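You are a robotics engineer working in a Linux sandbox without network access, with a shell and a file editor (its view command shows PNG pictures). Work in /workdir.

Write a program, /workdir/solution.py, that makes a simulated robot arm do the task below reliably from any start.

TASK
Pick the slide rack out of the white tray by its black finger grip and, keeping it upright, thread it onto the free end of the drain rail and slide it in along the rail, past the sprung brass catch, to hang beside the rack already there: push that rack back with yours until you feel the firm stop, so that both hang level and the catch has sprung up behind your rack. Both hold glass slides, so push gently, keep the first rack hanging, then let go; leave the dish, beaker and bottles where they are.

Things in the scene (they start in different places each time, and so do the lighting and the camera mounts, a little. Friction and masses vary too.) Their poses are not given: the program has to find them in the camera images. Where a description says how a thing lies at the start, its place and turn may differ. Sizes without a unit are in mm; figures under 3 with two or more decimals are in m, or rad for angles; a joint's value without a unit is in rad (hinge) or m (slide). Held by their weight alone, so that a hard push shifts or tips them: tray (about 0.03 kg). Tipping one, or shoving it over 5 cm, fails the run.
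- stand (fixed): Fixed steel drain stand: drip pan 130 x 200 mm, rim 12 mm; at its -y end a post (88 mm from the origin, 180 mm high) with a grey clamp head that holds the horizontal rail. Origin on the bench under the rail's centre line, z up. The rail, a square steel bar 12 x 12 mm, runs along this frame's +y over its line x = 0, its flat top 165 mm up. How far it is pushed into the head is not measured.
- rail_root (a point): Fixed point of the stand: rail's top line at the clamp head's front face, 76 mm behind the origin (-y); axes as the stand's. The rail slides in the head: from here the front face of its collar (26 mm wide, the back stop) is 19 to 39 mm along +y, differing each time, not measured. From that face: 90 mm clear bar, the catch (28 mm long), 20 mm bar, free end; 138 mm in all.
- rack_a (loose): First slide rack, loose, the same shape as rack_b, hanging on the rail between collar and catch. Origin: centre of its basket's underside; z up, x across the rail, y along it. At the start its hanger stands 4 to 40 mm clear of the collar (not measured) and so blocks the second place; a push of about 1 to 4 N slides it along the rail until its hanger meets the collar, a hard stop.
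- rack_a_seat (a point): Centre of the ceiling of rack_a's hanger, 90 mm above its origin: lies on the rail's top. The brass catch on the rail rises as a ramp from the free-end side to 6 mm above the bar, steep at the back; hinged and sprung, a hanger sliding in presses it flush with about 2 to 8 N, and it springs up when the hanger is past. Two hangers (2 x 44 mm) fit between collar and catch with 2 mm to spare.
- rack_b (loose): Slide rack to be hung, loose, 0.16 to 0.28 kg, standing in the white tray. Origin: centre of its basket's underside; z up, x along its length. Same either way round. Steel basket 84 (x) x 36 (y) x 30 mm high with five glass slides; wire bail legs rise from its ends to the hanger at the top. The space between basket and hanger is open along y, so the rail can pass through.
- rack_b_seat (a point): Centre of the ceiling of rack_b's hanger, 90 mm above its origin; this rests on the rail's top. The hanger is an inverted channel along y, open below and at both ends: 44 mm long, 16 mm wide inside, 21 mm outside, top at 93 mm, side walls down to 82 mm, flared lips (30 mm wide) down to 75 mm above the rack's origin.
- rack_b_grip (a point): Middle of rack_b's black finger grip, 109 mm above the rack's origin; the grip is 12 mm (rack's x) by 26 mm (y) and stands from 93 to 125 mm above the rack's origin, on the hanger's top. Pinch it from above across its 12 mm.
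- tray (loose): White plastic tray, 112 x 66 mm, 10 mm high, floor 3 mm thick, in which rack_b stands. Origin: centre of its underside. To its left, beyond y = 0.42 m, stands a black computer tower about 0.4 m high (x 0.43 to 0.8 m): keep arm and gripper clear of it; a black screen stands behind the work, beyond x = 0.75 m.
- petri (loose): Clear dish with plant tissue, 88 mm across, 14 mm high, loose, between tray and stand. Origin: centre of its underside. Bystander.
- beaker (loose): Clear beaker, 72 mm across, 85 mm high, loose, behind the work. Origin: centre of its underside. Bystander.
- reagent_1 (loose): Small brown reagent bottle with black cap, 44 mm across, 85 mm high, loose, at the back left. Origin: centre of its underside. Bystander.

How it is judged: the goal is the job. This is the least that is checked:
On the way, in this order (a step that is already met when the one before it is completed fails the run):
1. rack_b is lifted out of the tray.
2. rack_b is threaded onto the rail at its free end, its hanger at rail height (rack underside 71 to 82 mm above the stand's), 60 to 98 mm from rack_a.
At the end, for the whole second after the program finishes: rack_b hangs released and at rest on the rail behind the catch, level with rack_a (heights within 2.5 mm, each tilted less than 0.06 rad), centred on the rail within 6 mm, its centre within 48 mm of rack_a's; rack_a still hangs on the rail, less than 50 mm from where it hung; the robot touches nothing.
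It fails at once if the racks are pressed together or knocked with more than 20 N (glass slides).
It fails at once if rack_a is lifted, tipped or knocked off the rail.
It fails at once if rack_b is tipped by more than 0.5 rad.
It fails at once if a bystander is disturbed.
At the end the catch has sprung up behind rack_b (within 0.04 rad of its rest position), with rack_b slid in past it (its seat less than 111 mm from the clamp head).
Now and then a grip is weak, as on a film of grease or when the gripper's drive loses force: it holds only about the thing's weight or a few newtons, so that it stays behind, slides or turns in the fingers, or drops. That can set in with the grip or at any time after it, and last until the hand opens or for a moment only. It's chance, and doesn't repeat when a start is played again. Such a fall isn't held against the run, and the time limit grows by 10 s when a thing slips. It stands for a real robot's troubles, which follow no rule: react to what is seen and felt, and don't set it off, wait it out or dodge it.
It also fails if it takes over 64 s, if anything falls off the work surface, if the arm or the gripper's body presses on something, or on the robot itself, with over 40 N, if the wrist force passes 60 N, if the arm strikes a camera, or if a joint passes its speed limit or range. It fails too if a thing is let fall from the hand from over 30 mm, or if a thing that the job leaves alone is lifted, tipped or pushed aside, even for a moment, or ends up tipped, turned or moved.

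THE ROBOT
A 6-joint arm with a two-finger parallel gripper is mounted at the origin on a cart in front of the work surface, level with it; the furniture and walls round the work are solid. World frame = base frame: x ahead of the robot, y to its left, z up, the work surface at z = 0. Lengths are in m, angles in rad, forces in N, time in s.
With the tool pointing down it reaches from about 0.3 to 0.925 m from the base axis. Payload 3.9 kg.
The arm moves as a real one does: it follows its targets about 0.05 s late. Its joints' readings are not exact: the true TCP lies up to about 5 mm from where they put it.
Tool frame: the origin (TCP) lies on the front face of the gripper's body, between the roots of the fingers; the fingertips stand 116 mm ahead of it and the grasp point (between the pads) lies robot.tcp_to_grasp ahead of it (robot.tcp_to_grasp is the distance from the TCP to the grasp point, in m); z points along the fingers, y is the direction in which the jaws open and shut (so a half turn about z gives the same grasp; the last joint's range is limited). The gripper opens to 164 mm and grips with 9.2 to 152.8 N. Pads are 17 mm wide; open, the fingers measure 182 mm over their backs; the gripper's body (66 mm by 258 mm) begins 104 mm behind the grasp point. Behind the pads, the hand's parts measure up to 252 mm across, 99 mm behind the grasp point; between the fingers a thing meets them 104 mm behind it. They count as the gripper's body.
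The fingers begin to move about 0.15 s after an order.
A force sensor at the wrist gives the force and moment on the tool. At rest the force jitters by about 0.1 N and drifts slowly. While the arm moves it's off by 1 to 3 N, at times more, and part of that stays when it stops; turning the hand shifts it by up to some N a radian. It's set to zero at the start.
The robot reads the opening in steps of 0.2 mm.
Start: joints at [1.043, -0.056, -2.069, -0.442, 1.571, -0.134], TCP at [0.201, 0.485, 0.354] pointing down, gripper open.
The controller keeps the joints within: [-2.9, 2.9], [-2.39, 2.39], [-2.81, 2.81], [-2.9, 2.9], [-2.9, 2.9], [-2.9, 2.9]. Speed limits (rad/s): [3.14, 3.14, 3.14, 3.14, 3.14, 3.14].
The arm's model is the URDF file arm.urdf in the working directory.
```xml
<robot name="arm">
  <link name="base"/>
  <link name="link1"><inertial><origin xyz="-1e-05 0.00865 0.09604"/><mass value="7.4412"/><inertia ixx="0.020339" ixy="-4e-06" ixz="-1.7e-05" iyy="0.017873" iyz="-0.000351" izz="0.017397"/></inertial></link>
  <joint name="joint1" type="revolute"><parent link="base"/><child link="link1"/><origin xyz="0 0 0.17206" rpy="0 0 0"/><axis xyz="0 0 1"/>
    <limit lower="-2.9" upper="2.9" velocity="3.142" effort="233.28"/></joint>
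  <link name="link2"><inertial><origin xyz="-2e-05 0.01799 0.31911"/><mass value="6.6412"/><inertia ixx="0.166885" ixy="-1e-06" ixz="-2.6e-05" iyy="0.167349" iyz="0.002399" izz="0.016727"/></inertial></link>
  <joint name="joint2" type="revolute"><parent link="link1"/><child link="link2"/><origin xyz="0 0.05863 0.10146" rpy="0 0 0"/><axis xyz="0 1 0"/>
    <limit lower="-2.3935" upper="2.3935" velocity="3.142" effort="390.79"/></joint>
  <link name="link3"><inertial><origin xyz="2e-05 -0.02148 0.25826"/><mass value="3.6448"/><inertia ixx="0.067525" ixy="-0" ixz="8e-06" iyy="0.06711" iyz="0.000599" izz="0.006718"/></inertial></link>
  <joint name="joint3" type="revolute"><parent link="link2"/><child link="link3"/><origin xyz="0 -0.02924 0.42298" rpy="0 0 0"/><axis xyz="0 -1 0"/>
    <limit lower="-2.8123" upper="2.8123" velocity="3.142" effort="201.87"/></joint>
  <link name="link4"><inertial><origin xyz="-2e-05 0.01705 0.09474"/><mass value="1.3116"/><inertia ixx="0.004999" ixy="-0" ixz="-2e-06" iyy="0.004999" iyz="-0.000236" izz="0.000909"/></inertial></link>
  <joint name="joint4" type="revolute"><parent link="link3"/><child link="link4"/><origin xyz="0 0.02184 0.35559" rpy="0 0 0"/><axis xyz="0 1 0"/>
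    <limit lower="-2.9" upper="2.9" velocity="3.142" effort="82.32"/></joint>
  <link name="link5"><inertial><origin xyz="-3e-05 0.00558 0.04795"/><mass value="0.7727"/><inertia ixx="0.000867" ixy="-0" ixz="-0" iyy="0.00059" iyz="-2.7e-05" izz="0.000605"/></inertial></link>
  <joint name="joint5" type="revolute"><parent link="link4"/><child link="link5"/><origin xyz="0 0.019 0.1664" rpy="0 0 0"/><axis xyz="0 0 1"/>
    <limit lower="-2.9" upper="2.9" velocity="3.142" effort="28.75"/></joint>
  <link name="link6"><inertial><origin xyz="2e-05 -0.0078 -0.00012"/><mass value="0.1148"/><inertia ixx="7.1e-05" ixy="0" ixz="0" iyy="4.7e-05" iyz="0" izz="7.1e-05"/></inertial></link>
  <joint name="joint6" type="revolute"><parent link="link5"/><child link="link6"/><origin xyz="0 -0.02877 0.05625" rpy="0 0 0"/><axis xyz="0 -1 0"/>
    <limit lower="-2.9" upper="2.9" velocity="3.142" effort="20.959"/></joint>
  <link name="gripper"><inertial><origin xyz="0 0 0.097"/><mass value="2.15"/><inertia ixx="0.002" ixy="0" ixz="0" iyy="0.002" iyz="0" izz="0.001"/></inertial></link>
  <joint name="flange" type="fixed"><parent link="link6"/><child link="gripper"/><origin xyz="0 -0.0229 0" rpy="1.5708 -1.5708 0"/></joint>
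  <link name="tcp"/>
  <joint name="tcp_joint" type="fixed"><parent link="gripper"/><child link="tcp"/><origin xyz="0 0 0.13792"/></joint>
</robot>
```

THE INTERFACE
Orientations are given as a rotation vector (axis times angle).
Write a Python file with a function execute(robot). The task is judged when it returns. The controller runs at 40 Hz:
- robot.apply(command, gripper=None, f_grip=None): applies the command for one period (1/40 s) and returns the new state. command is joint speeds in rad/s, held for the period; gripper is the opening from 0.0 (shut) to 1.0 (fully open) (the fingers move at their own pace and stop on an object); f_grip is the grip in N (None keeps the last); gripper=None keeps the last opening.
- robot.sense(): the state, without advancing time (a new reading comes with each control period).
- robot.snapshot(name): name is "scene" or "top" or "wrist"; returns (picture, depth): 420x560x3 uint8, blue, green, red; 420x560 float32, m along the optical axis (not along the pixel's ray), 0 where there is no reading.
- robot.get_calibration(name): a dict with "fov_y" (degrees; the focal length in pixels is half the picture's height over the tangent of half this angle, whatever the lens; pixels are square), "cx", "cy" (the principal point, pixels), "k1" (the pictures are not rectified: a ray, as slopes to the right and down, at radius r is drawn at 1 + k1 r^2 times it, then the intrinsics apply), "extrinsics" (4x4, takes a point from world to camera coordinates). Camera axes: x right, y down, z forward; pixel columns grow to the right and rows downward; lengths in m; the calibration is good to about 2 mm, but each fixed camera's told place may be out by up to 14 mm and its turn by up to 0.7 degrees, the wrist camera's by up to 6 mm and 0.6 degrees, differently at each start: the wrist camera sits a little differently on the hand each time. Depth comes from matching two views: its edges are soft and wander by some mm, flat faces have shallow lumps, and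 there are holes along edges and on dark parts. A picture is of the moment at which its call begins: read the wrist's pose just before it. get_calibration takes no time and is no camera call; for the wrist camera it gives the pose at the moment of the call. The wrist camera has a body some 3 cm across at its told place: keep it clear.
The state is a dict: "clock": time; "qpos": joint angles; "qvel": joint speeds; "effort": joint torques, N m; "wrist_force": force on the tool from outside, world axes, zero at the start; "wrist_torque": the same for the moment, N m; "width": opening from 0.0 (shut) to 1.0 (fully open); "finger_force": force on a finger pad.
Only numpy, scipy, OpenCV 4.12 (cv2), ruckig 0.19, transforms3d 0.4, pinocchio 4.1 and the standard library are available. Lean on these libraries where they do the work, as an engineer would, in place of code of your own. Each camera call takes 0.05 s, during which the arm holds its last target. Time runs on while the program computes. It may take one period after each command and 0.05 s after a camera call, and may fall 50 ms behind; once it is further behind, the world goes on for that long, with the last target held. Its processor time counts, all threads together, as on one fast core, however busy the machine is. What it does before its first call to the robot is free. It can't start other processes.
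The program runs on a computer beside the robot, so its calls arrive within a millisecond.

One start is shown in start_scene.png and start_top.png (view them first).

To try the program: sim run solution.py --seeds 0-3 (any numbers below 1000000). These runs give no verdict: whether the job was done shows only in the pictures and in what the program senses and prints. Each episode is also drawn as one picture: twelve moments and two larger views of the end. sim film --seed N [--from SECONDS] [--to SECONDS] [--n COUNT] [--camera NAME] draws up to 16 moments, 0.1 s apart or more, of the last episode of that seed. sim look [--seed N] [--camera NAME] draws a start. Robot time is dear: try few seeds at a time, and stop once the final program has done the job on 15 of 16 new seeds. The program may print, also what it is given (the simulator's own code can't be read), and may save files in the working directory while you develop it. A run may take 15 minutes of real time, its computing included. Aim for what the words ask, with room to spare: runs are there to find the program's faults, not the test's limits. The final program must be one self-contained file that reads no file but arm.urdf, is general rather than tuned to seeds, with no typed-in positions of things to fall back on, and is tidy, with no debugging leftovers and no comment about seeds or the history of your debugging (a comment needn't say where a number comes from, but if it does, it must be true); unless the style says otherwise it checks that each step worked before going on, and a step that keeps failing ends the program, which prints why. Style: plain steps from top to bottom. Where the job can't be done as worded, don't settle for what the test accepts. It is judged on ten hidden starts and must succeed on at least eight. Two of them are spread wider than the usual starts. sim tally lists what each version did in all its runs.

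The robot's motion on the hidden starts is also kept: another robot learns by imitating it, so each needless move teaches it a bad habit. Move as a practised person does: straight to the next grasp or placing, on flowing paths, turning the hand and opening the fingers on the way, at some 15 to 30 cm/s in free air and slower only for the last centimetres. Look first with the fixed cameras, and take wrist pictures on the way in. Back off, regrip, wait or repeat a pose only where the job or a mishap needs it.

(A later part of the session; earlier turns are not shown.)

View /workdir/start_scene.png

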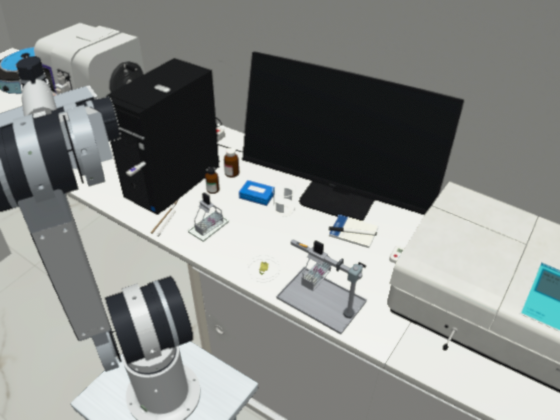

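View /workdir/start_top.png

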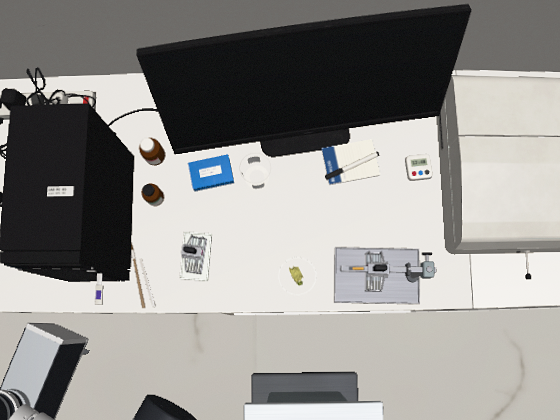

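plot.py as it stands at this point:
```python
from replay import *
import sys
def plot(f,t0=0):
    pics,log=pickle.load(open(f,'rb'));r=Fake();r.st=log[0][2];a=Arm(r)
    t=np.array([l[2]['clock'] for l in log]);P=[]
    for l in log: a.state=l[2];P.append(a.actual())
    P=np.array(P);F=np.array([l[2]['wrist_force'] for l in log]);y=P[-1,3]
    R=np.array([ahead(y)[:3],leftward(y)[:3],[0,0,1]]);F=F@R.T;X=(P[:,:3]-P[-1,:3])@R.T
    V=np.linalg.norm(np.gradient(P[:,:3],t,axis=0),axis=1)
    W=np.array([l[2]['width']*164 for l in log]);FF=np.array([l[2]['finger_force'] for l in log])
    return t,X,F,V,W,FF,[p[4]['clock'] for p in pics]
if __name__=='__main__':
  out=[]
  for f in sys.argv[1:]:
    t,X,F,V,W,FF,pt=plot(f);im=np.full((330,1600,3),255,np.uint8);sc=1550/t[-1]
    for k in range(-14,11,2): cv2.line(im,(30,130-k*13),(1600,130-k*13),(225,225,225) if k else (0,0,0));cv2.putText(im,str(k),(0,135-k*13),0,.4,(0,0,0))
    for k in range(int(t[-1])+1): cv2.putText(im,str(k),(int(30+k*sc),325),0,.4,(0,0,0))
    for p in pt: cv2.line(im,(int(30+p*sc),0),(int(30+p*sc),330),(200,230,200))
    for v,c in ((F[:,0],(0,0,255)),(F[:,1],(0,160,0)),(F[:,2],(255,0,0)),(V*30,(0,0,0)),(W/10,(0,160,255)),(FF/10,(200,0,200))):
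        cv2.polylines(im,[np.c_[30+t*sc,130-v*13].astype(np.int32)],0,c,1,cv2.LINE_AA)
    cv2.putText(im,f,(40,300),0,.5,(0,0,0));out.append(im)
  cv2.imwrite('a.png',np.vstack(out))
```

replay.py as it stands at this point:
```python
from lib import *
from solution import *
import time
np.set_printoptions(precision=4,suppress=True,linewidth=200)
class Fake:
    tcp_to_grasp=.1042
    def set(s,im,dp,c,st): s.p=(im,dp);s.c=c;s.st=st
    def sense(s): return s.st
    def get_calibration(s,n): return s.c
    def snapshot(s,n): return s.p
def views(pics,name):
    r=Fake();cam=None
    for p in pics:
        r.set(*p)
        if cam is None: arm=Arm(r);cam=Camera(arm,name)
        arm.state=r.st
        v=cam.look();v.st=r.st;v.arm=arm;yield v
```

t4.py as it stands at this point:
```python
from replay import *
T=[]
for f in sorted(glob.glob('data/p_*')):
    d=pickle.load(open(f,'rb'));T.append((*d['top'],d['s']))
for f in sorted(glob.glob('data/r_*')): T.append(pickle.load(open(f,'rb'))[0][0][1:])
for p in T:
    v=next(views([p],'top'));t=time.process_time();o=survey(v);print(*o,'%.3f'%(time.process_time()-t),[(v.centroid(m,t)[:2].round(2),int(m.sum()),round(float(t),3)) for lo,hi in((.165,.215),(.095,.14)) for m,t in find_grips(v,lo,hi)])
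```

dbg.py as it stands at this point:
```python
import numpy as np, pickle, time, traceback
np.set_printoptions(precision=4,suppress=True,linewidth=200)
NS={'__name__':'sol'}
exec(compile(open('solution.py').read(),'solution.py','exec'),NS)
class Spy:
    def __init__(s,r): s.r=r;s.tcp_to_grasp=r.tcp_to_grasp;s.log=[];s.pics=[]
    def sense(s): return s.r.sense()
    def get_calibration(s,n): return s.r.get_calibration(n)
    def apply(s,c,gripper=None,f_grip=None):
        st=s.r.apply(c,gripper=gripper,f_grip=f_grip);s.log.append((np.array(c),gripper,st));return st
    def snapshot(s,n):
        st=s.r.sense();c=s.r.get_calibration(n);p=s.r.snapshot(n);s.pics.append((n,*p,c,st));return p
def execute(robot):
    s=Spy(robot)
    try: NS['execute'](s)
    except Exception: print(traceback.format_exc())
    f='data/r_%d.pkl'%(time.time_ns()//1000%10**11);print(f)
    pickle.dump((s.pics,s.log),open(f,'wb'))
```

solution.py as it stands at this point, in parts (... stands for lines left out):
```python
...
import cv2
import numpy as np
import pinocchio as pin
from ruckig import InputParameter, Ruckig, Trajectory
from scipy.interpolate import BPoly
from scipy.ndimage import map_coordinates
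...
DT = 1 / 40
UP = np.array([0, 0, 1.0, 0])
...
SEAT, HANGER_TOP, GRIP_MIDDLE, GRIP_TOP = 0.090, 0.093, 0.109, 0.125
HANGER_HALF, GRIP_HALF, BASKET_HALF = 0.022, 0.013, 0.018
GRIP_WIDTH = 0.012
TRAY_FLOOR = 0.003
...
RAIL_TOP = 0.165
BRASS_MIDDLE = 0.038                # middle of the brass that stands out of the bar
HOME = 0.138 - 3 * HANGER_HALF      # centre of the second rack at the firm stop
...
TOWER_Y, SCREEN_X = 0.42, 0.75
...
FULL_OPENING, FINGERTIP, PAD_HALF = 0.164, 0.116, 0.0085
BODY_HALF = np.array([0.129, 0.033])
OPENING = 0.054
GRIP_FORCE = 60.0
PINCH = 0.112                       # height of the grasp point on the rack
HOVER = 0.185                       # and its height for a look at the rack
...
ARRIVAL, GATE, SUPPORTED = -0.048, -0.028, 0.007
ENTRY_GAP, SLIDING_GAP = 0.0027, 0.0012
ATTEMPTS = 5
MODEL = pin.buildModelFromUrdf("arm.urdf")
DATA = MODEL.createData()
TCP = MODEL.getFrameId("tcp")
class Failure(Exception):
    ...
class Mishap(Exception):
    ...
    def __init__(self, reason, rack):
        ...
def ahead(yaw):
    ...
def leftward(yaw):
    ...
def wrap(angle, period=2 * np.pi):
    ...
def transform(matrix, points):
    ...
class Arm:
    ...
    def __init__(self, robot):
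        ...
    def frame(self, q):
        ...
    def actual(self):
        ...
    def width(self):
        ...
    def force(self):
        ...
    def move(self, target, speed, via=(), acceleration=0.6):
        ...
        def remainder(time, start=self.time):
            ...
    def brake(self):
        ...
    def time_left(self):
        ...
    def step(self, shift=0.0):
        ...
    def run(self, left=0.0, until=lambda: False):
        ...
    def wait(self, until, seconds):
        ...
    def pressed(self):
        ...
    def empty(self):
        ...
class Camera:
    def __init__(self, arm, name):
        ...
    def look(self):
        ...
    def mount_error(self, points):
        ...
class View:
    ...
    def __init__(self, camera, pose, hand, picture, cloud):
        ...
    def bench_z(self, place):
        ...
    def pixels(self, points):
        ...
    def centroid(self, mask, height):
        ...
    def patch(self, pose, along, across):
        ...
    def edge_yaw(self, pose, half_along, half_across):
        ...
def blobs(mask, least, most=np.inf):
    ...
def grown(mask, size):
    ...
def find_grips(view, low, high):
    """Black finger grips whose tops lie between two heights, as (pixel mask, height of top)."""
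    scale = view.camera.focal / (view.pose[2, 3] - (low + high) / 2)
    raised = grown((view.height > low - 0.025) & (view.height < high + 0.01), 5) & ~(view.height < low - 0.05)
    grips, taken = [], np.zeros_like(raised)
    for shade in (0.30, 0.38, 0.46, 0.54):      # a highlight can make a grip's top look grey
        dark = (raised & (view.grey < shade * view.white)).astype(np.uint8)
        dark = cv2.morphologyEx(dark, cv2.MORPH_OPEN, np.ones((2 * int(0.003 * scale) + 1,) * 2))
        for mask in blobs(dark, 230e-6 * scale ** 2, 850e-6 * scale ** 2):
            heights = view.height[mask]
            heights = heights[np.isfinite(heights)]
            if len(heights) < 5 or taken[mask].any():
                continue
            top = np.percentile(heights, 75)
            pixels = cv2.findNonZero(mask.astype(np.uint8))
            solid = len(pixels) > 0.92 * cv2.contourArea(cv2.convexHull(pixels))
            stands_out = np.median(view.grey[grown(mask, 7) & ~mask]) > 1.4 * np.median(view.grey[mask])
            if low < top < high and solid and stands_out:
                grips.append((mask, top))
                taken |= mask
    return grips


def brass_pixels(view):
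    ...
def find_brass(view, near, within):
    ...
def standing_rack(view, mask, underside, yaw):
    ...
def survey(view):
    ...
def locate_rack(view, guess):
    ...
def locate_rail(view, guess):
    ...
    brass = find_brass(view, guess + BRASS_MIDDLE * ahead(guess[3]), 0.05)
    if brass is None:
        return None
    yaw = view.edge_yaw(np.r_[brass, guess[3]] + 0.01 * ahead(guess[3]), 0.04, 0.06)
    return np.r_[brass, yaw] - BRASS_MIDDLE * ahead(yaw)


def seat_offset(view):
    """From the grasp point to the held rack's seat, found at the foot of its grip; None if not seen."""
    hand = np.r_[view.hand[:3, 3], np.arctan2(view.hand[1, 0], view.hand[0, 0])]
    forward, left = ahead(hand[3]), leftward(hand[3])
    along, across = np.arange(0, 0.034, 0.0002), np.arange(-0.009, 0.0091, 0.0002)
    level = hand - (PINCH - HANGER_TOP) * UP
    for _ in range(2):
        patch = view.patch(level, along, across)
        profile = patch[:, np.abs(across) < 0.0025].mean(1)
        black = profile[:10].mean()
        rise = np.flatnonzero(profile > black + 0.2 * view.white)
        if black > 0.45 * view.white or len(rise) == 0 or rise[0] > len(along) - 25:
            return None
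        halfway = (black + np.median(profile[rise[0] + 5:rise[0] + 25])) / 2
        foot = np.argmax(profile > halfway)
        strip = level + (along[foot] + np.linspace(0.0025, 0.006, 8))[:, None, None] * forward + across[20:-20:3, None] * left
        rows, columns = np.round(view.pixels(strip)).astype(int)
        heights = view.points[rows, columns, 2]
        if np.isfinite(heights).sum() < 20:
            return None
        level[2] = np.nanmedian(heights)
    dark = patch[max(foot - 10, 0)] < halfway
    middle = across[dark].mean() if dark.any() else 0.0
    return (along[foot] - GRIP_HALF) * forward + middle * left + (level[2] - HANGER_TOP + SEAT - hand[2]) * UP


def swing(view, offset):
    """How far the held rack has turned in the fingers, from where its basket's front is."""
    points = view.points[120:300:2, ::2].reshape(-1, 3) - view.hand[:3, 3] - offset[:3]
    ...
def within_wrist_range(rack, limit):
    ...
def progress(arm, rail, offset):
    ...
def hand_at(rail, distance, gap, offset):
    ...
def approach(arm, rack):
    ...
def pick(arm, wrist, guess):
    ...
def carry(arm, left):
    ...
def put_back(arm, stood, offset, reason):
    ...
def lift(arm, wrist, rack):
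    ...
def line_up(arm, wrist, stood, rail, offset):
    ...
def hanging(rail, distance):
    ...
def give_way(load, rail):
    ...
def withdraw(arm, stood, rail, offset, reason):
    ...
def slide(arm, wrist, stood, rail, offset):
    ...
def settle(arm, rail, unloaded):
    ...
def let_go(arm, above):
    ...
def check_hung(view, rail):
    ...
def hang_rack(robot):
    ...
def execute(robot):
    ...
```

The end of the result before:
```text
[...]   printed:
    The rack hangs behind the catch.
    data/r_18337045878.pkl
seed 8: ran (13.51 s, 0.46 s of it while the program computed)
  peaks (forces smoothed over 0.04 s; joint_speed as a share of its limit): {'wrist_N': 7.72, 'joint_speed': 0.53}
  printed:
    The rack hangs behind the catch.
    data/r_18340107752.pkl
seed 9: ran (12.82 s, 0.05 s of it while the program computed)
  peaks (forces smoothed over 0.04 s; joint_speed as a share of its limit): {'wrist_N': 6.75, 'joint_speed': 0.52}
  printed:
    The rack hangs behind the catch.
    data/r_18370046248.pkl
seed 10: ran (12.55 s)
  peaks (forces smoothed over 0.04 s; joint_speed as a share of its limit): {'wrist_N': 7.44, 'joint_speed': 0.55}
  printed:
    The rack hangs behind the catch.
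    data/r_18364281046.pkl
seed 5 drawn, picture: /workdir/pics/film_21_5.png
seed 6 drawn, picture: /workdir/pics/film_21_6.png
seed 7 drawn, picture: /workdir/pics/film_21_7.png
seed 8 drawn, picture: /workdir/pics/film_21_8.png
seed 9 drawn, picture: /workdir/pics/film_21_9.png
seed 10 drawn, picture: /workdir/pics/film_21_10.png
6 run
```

```bash
cd /workdir; python3 plot.py data/r_18335445650.pkl data/r_18337914251.pkl data/r_18337045878.pkl data/r_18340107752.pkl
cat > ends.py <<'E'
from replay import *
import sys
T=[]
for f in sys.argv[1:]:
    pics,log=pickle.load(open(f,'rb'));rail=None;S=[]
    rk,_=survey(next(views([pics[0][1:]],'top')))
    for j,v in enumerate(views([p[1:] for p in pics[1:]],'wrist')):
        h=v.arm.actual()
        if j==0: e=locate_rack(v,rk)
        if v.st['width']<.1:
            o=seat_offset(v);r=locate_rail(v,h+.04*ahead(h[3])) if h[2]>.17 else None
            if r is not None and (h-r)@ahead(r[3])<-.02: rail=r;sw=swing(v,o)
            if o is not None: last=h+o;oo=o
    R=np.array([ahead(rail[3]),leftward(rail[3]),UP]);G=sorted([(R@(np.r_[v.centroid(m,t-.016),0]-rail)*1000).round(1).tolist()[:2]+[round(float(t)*1000,1)] for m,t in find_grips(v,.187,.215)])
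    b=v.height[brass_pixels(v)&(v.height>.16)]
    print(f[7:-4],e.round(3),'off',(R@oo*1000).round(1),'sw %.2f'%sw,'stop',(R@(last-rail)*1000).round(1),G,'brass',len(b),'%.1f'%(np.median(b)*1000-165))
    T.append(cv2.resize(v.picture[100:300,230:390],None,fx=2,fy=2,interpolation=cv2.INTER_CUBIC))
while len(T)%6:T.append(T[0]*0)
cv2.imwrite('b.png',np.vstack([np.hstack(T[i:i+6]) for i in range(0,len(T),6)]))
E
python3 ends.py data/r_183*
```

View /workdir/a.png

View /workdir/pics/film_21_8.png

View /workdir/b.png

```text
18335445650 [ 0.552  0.313  0.    -1.341] off [ -0.4  -0.5 -23.1] sw -0.03 stop [71.7  0.5  1.3] [[71.7, 0.1, 200.7], [115.7, -1.6, 200.9]] brass 214 4.0
18337045878 [ 0.427  0.081  0.003 -1.557] off [ -0.6  -0.4 -23.2] sw -0.01 stop [71.6  0.3  1.4] [[71.5, -0.0, 200.8], [116.0, -1.5, 201.2]] brass 221 3.1
18337914251 [ 0.456  0.261  0.002 -1.38 ] off [ -0.4  -0.8 -23.1] sw -0.01 stop [71.7  0.5  1.3] [[71.6, 0.2, 200.9], [116.0, -1.7, 200.8]] brass 220 3.0
18340107752 [ 0.539  0.281  0.001 -1.707] off [ -0.6  -0.8 -23. ] sw 0.00 stop [71.   0.5  1.3] [[70.9, 0.0, 200.3], [115.3, -1.0, 200.6]] brass 220 2.5
18364281046 [ 0.486  0.127  0.002 -1.403] off [  3.   -0.8 -23.3] sw -0.04 stop [71.5  0.3  0.9] [[71.6, 0.5, 200.7], [115.8, -1.2, 201.1]] brass 238 2.5
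18370046248 [ 0.543  0.22  -0.001 -1.461] off [ -0.4  -0.8 -23. ] sw -0.01 stop [71.5  0.4  1.3] [[71.2, 0.1, 200.4], [115.6, -1.7, 200.7]] brass 200 2.7
```

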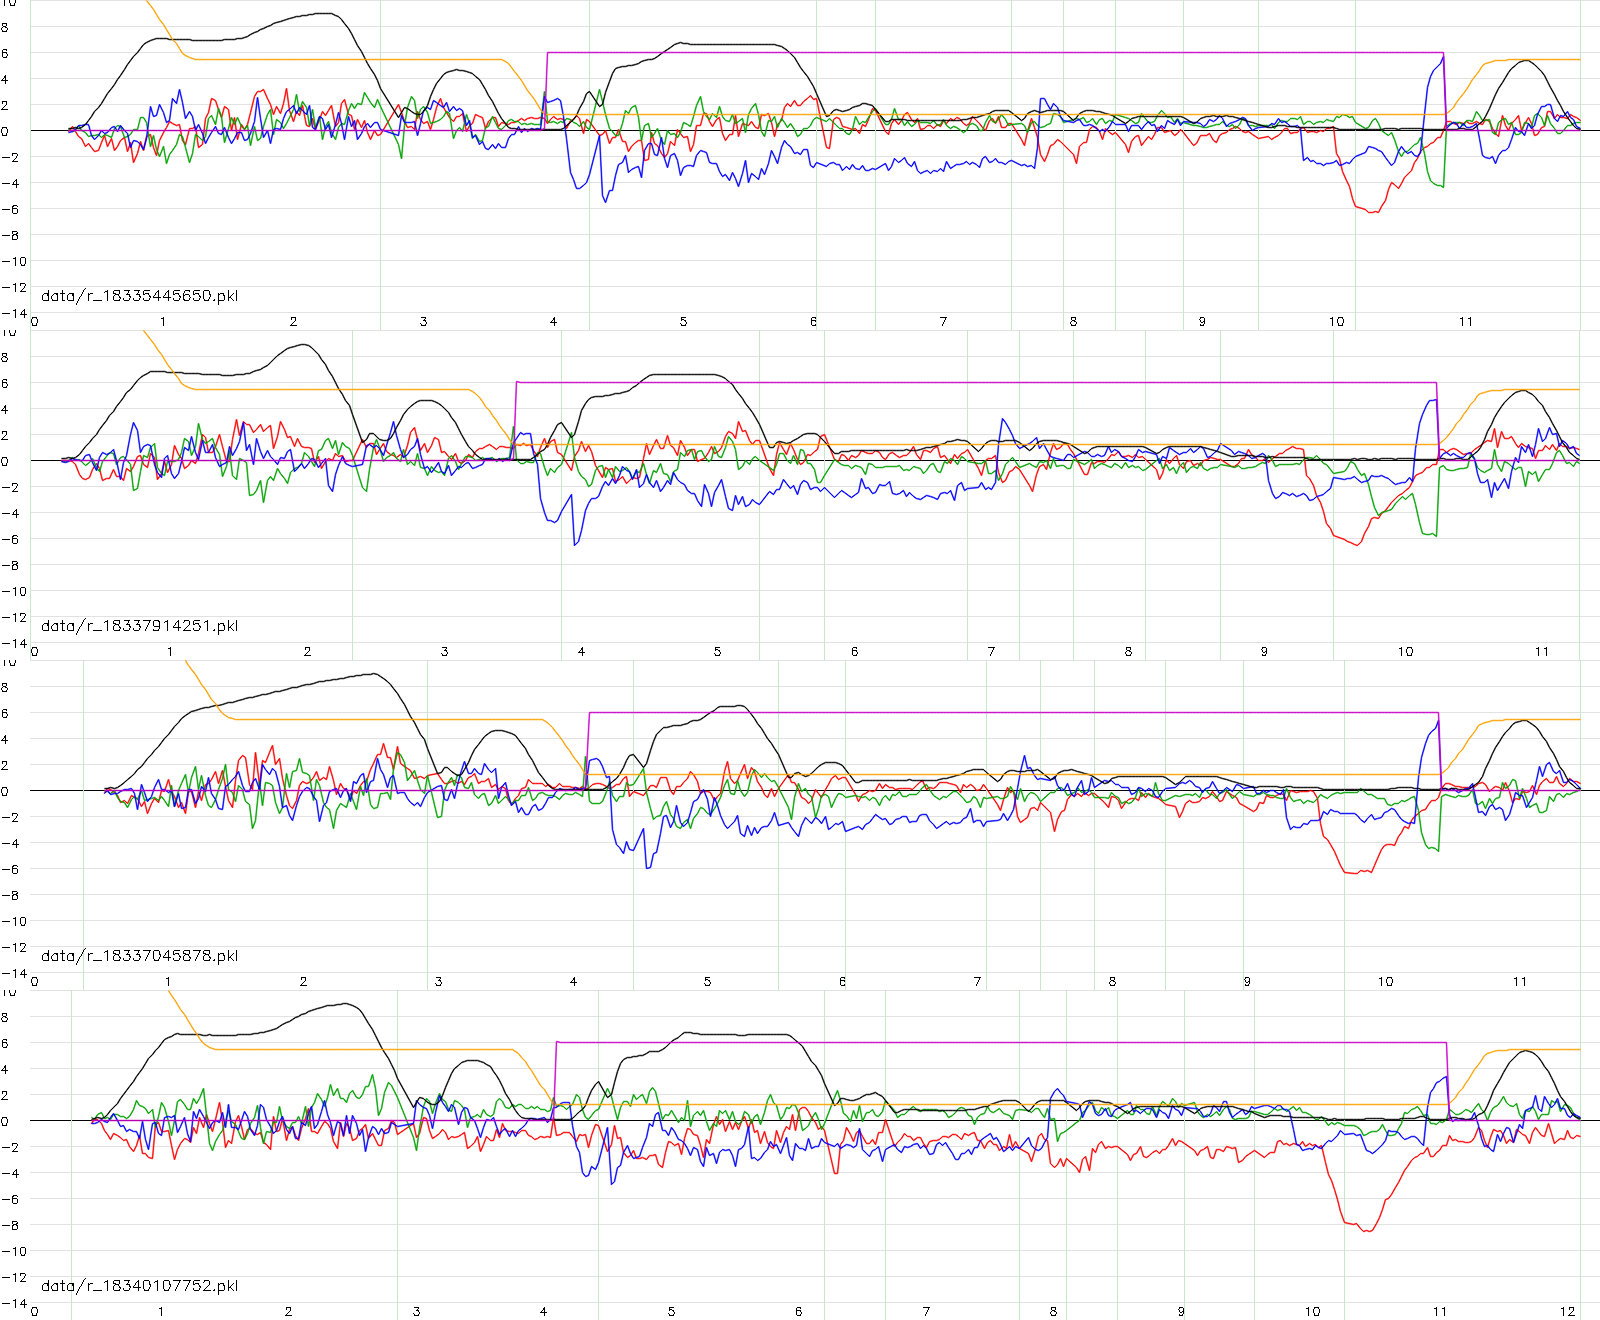

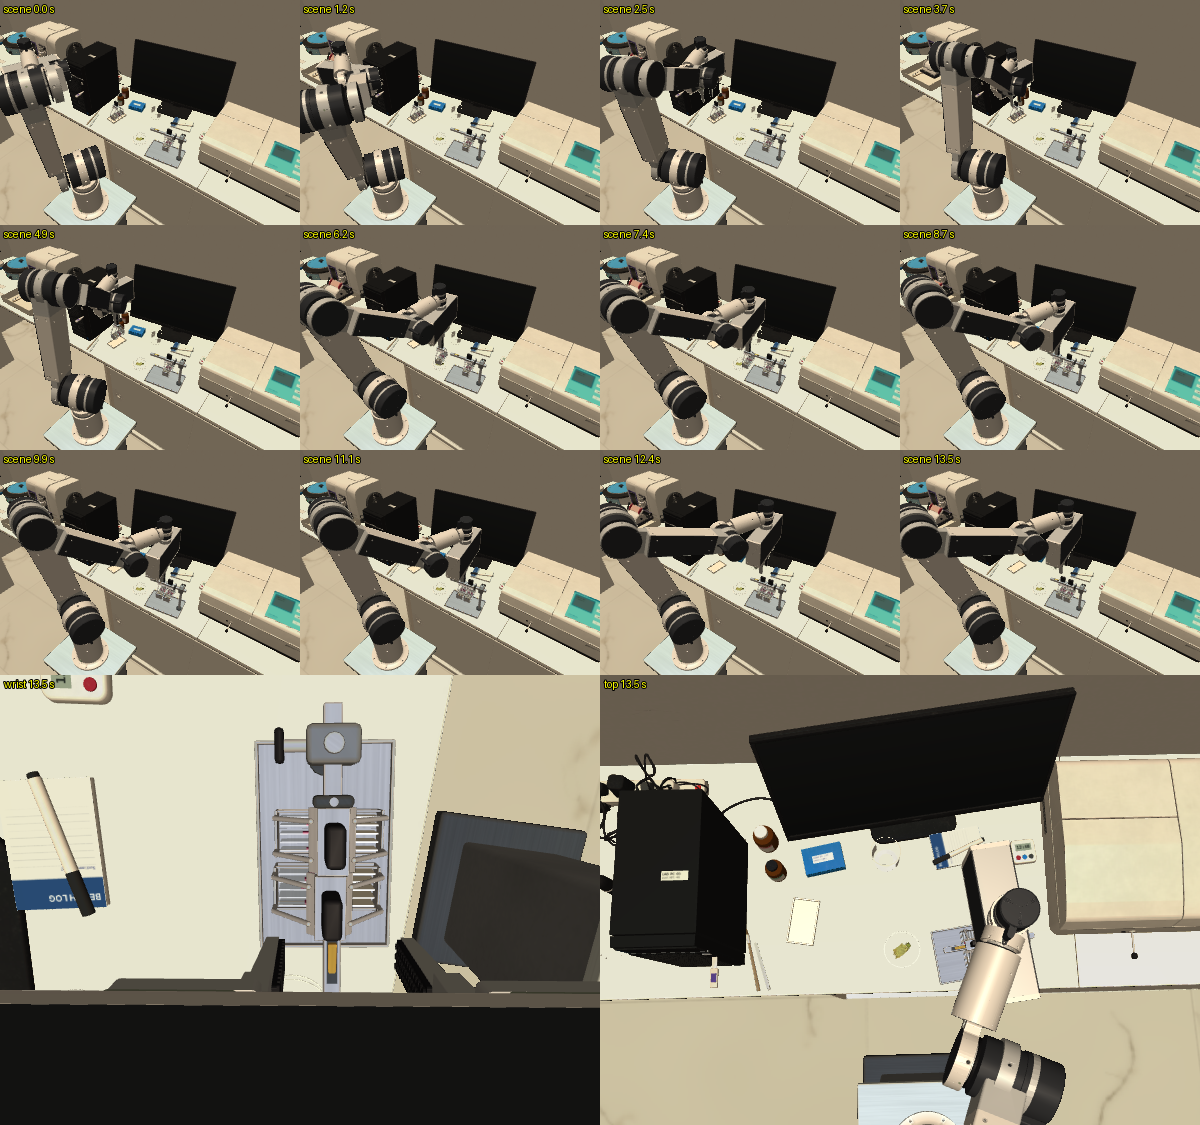

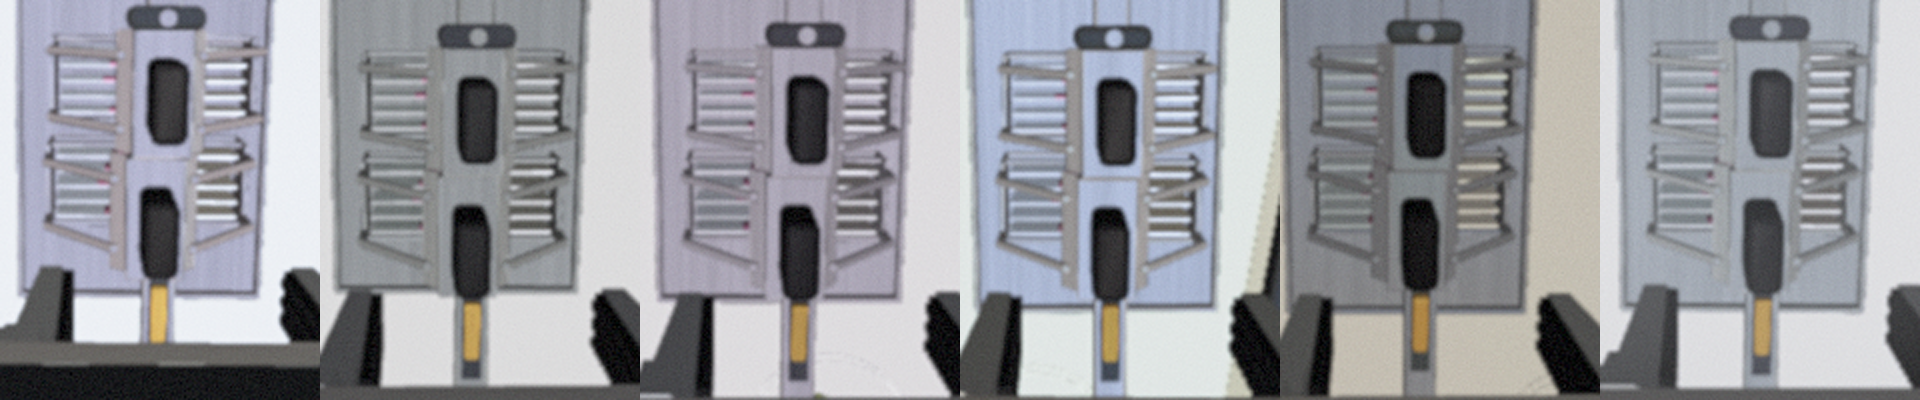

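```bash
cd /workdir; cat > t5.py <<'E'
from replay import *
import sys
T=[]
for f in sys.argv[1:]:
    pics,log=pickle.load(open(f,'rb'));V=views([p[1:] for p in pics[1:5]],'wrist');v0=next(V);next(V);next(V);v=next(V)
    h=v.arm.actual();o=seat_offset(v);rail=locate_rail(v,h+.04*ahead(h[3]));ac=np.arange(-.02,.02,.0001)[::-1];ac=np.linspace(.02,-.02,301)
    seat=h+o;seat=seat-((seat-h)@leftward(h[3]))*leftward(h[3])
    def band(p,a,b): return v.patch(p,np.linspace(b,a,50),ac)
    sl=band(rail,.019,.024);pr=sl.mean(0);m=abs(ac)<.0052;w=np.clip(np.percentile(pr[m],85)-pr[m]-15,0,None)
    print('slot',(w@ac[m]/w.sum()*1000).round(2),'off',(o@leftward(h[3])*1000).round(2))
    img=np.vstack([band(rail,.03,.04),sl,band(rail,.008,.014),band(seat+.003*UP,.016,.021),band(seat+.003*UP,.008,.015),band(seat-.015*UP,.014,.02)])
    img=cv2.cvtColor(np.clip(np.nan_to_num(img)*1.3,0,255).astype(np.uint8),cv2.COLOR_GRAY2BGR)
    for rows,hw in((slice(0,150),6),(slice(150,200),10.5),(slice(200,250),6),(slice(250,300),15)):
        for sg in(-1,1): img[rows,int(150+sg*hw*7.5)][::3]=(0,0,255)
    k=v0.picture.copy()
    for m,t in find_grips(v0,.11,.15): cv2.drawContours(k,cv2.findContours(m.astype(np.uint8),0,1)[0],-1,(0,255,0),1)
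    T.append(np.vstack([img,cv2.resize(k[170:300,250:380],(301,301))]))
cv2.imwrite('b.png',np.hstack(T))
E
python3 t5.py data/r_183*
```

View /workdir/b.png

```text
slot -0.11 off -0.6
slot -0.01 off -0.4
slot -0.15 off -0.9
slot -0.41 off -0.9
slot -0.01 off -0.7
slot -0.16 off -0.8
```

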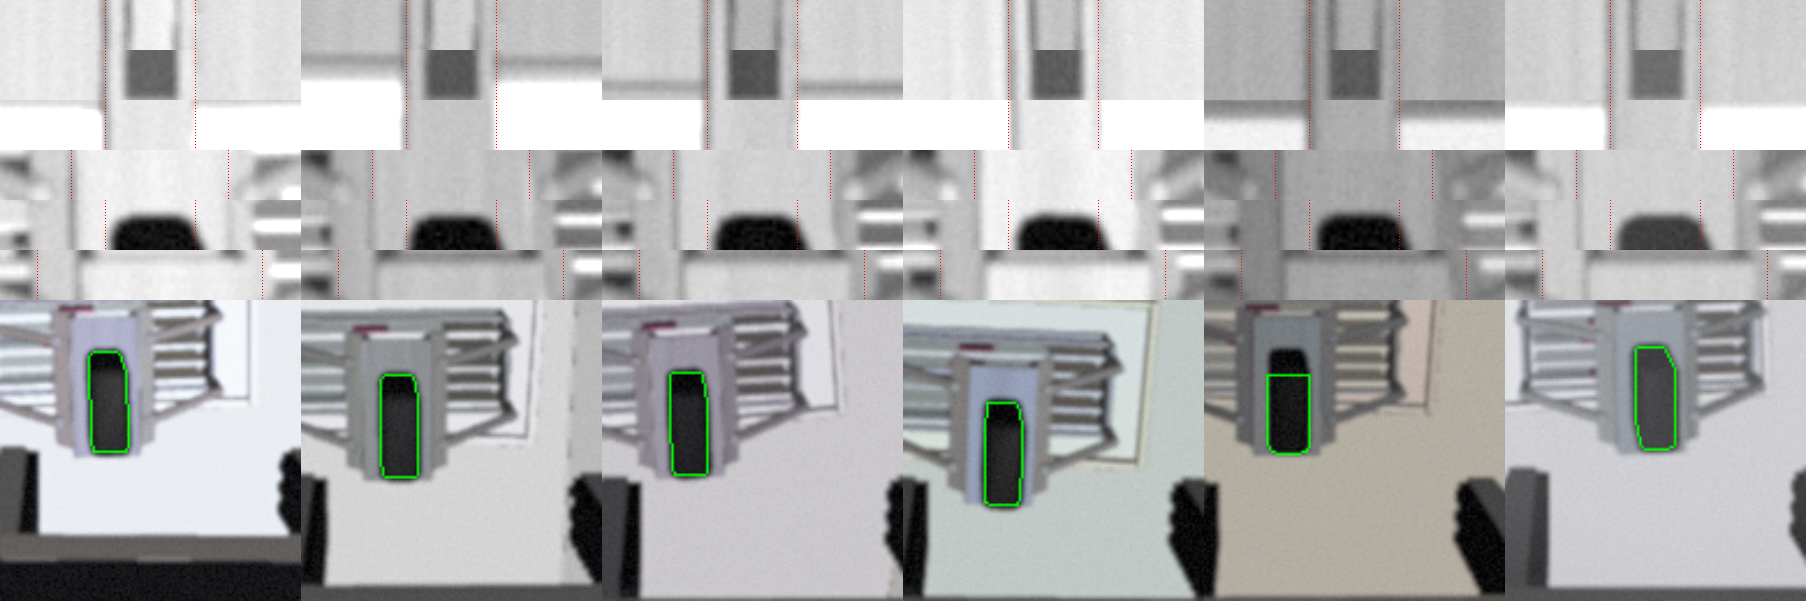

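```bash
cd /workdir; python3 - <<'E'
s=open('solution.py').read()
s=s.replace("    raised = grown((view.height > low - 0.025) & (view.height < high + 0.01), 5) & ~(view.height < low - 0.05)\n",
"""    raised = grown((view.height > low) & (view.height < high), 2 * round(0.015 * scale) + 1)
    raised &= ~((view.height < low - 0.05) | (view.height > high + 0.01))      # holes in the depth stay in
""")
a=s.index("def seat_offset");b=s.index("def swing")
s=s[:a]+'''def seat_offset(view):
    """From the grasp point to the held rack's seat, found at the foot of its grip; None if not seen."""
    hand = np.r_[view.hand[:3, 3], np.arctan2(view.hand[1, 0], view.hand[0, 0])]
    forward, left = ahead(hand[3]), leftward(hand[3])
    along = np.arange(0, 0.034, 0.0002)
    strip = np.linspace(0.0025, 0.006, 8)[:, None, None] * forward + np.linspace(-0.005, 0.005, 17)[:, None] * left
    level = hand - (PINCH - HANGER_TOP) * UP
    for _ in range(2):
        profile = view.patch(level, along, np.linspace(-0.0025, 0.0025, 11)).mean(1)
        black = profile[:10].mean()
        rise = np.flatnonzero(profile[:-25] > black + 0.17 * view.white)
        if black > 0.45 * view.white or len(rise) == 0:
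            return None
        halfway = (black + np.median(profile[rise[0] + 5:rise[0] + 25])) / 2
        foot = along[np.argmax(profile > halfway)]
        rows, columns = np.round(view.pixels(level + foot * forward + strip)).astype(int)
        hanger = view.points[rows, columns, 2]
        if np.isfinite(hanger).sum() < 20 or not 0 < hand[2] - np.nanmedian(hanger) < 0.045:
            return None
        level[2] = np.nanmedian(hanger)
    return (foot - GRIP_HALF) * forward + (level[2] - HANGER_TOP + SEAT - hand[2]) * UP


'''+s[b:]
open('solution.py','w').write(s)
E
python3 t4.py | cut -c1-200; python3 ends.py data/r_183*
cat > mkfault.py <<'E'
import sys
src=open('dbg.py').read()
def mk(name,t0,dur,w):
    s=src.replace("        st=s.r.apply(","""        now=s.r.sense()
        if not hasattr(s,'tg') and now['finger_force']>30: s.tg=now['clock']
        if hasattr(s,'tg') and not hasattr(s,'done'):
            t=now['clock']-s.tg-%f
            if gripper>0.1 or t>%f: s.done=1
            elif t>=0: gripper=%f/164
        st=s.r.apply("""%(t0,dur,w))
    open(name,'w').write(s)
mk('f1.py',0.02,0.6,12.6)
mk('f2.py',1.0,0.25,14)
mk('f3.py',0.9,0.03,12.3)
mk('f4.py',3.7,9,12.4)
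mk('f5.py',4.9,9,12.4)
E
python3 mkfault.py; for i in 1 2 3 4 5; do sim run f$i.py --seeds 1$i | grep -v '^1 run'; done
```

```text
[ 0.4532  0.2739  0.     -1.5249] [ 0.5274 -0.0226  0.165  -1.5388] 0.058 [(array([ 0.53, -0.11]), 66, 0.192), (array([0.45, 0.27]), 74, 0.117), (array([ 0.52, -0.18]), 71, 0.132)]
[ 0.5303  0.2657  0.     -1.4199] [ 0.479   0.0956  0.165  -1.346 ] 0.054 [(array([0.5, 0. ]), 81, 0.195), (array([0.53, 0.26]), 80, 0.119), (array([ 0.5 , -0.06]), 64, 0.135)]
[ 0.5035  0.2583  0.     -1.4332] [ 0.4921  0.0197  0.165  -1.4999] 0.062 [(array([ 0.5 , -0.07]), 77, 0.194), (array([0.5 , 0.26]), 73, 0.119), (array([ 0.5 , -0.15]), 69, 0.132), (array([ 0.49, -0.5
[ 0.584   0.1363  0.     -1.8129] [ 0.496  -0.0135  0.165  -1.8195] 0.063 [(array([ 0.47, -0.1 ]), 82, 0.192), (array([0.94, 0.37]), 77, 0.189), (array([0.58, 0.14]), 72, 0.121), (array([ 0.45, -0.18]
[ 0.5541  0.3167 -0.     -1.3736] [ 0.4902 -0.0161  0.165  -1.6754] 0.056 [(array([ 0.48, -0.13]), 91, 0.189), (array([0.55, 0.32]), 64, 0.117), (array([0.93, 0.63]), 57, 0.114), (array([ 0.47, -0.18]
[ 0.4948  0.3277 -0.     -1.361 ] [ 0.4985  0.0491  0.165  -1.7815] 0.050 [(array([ 0.48, -0.03]), 83, 0.19), (array([0.49, 0.33]), 80, 0.124), (array([0.43, 0.51]), 122, 0.132)]
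[ 0.5303  0.2657  0.     -1.4199] [ 0.479   0.0956  0.165  -1.346 ] 0.053 [(array([0.5, 0. ]), 81, 0.195), (array([0.53, 0.26]), 80, 0.119), (array([ 0.5 , -0.06]), 64, 0.135)]
[ 0.584   0.1363  0.     -1.8129] [ 0.496  -0.0135  0.165  -1.8195] 0.062 [(array([ 0.47, -0.1 ]), 82, 0.192), (array([0.94, 0.37]), 77, 0.189), (array([0.58, 0.14]), 72, 0.121), (array([ 0.45, -0.18]
[ 0.5035  0.2583  0.     -1.4309] [ 0.492   0.0194  0.165  -1.4984] 0.083 [(array([ 0.5 , -0.07]), 77, 0.193), (array([0.5 , 0.26]), 73, 0.118), (array([0.93, 0.67]), 52, 0.125), (array([ 0.5 , -0.15]
[ 0.4543  0.2629 -0.     -1.4144] [ 0.5373  0.0083  0.165  -1.6103] 0.058 [(array([ 0.53, -0.08]), 79, 0.191), (array([0.45, 0.26]), 72, 0.118)]
[ 0.5541  0.3167 -0.     -1.3736] [ 0.4902 -0.0161  0.165  -1.6754] 0.053 [(array([ 0.48, -0.13]), 91, 0.189), (array([0.55, 0.32]), 64, 0.117), (array([0.93, 0.63]), 57, 0.114), (array([ 0.47, -0.18]
[ 0.4948  0.3277 -0.     -1.361 ] [ 0.4985  0.0491  0.165  -1.7815] 0.058 [(array([ 0.48, -0.03]), 83, 0.19), (array([0.49, 0.33]), 80, 0.124), (array([0.43, 0.51]), 122, 0.132)]
[ 0.4532  0.2739  0.     -1.5249] [ 0.5274 -0.0226  0.165  -1.5388] 0.054 [(array([ 0.53, -0.11]), 66, 0.192), (array([0.45, 0.27]), 74, 0.117), (array([ 0.52, -0.18]), 71, 0.132)]
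[ 0.5541  0.3167 -0.     -1.3736] [ 0.4902 -0.0161  0.165  -1.6754] 0.055 [(array([ 0.48, -0.13]), 91, 0.189), (array([0.55, 0.32]), 64, 0.117), (array([0.93, 0.63]), 57, 0.114), (array([ 0.47, -0.18]
[ 0.4298  0.0822 -0.     -1.5567] [ 0.5646  0.0182  0.165  -1.685 ] 0.055 [(array([ 0.55, -0.07]), 86, 0.189), (array([0.43, 0.08]), 67, 0.121), (array([ 0.49, -0.54]), 145, 0.113)]
[ 0.4541  0.263  -0.     -1.4251] [ 0.5373  0.0082  0.165  -1.6097] 0.047 [(array([ 0.53, -0.08]), 79, 0.193), (array([0.45, 0.26]), 69, 0.121)]
[ 0.542   0.2765  0.     -1.6765] [ 0.4394 -0.0478  0.165  -1.422 ] 0.059 [(array([ 0.45, -0.15]), 81, 0.194), (array([ 0.46, -0.21]), 60, 0.166), (array([ 0.45, -0.19]), 56, 0.169), (array([0.54, 0.2
[ 0.4882  0.1321  0.     -1.3979] [ 0.5305 -0.0896  0.165  -1.7226] 0.050 [(array([ 0.51, -0.19]), 84, 0.19), (array([0.43, 0.51]), 125, 0.129), (array([0.49, 0.13]), 67, 0.12), (array([ 0.5 , -0.24])
[ 0.5583  0.2273  0.     -1.4929] [ 0.5215 -0.045   0.165  -1.5767] 0.058 [(array([ 0.52, -0.12]), 88, 0.193), (array([0.64, 0.73]), 95, 0.103), (array([0.56, 0.23]), 82, 0.119), (array([ 0.52, -0.21]
18335445650 [ 0.552  0.313  0.    -1.341] off [ -0.4  -0.  -23.1] sw -0.04 stop [71.7  1.   1.3] [[71.7, 0.1, 200.7], [115.7, -1.6, 200.9]] brass 214 4.0
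18337045878 [ 0.427  0.081  0.003 -1.557] off [ -0.6  -0.  -23.2] sw -0.01 stop [71.6  0.7  1.3] [[71.5, -0.0, 200.8], [116.0, -1.5, 201.2]] brass 221 3.1
18337914251 [ 0.456  0.261  0.002 -1.38 ] off [ -0.4  -0.  -23. ] sw -0.01 stop [71.7  1.3  1.3] [[71.6, 0.2, 200.9], [116.0, -1.7, 200.8]] brass 220 3.0
18340107752 [ 0.539  0.281  0.001 -1.707] off [ -0.6  -0.  -23. ] sw 0.00 stop [71.   1.3  1.3] [[70.9, 0.0, 200.3], [115.3, -1.0, 200.6]] brass 220 2.5
18364281046 [ 0.486  0.124  0.002 -1.403] off [  3.    0.  -23.4] sw -0.04 stop [71.5  1.1  0.9] [[71.6, 0.5, 200.7], [115.8, -1.2, 201.1]] brass 238 2.5
18370046248 [ 0.543  0.22  -0.001 -1.461] off [ -0.6  -0.  -22.8] sw -0.02 stop [71.3  1.2  1.5] [[71.2, 0.1, 200.4], [115.6, -1.7, 200.7]] brass 200 2.7
seed 11: ran (17.51 s, 0.13 s of it while the program computed)
  peaks (forces smoothed over 0.04 s; joint_speed as a share of its limit): {'wrist_N': 12.87, 'joint_speed': 0.6}
  printed:
    Gripping again: the rack stayed behind.
    Gripping again: the rack slipped in the fingers.
    The rack hangs behind the catch.
    data/r_18517175111.pkl
seed 11 drawn, picture: /workdir/pics/film_22_11.png
seed 12: ran (8.72 s, 0.05 s of it while the program computed)
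  peaks (forces smoothed over 0.04 s; joint_speed as a share of its limit): {'wrist_N': 5.1, 'joint_speed': 0.6}
  printed:
    Gripping again: the rack fell from the fingers.
    Stopped: no upright rack is to be seen below the hand.
    data/r_18537714482.pkl
seed 12 drawn, picture: /workdir/pics/film_23_12.png
seed 13: ran (15.57 s)
  peaks (forces smoothed over 0.04 s; joint_speed as a share of its limit): {'wrist_N': 6.39, 'joint_speed': 0.54}
  printed:
    Gripping again: the rack slipped in the fingers.
    The rack hangs behind the catch.
    data/r_18574555947.pkl
seed 13 drawn, picture: /workdir/pics/film_24_13.png
seed 14: ran (15.32 s, 0.05 s of it while the program computed)
  peaks (forces smoothed over 0.04 s; joint_speed as a share of its limit): {'wrist_N': 13.44, 'joint_speed': 0.51}
  printed:
    Gripping again: the rack slipped in the fingers.
    The rack hangs behind the catch.
    data/r_18607499618.pkl
seed 14 drawn, picture: /workdir/pics/film_25_14.png
seed 15: ran (15.03 s, 0.08 s of it while the program computed)
  peaks (forces smoothed over 0.04 s; joint_speed as a share of its limit): {'wrist_N': 11.19, 'joint_speed': 0.51}
  printed:
    Gripping again: the rack slipped in the fingers.
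    The rack hangs behind the catch.
    data/r_18637952853.pkl
seed 15 drawn, picture: /workdir/pics/film_26_15.png
```

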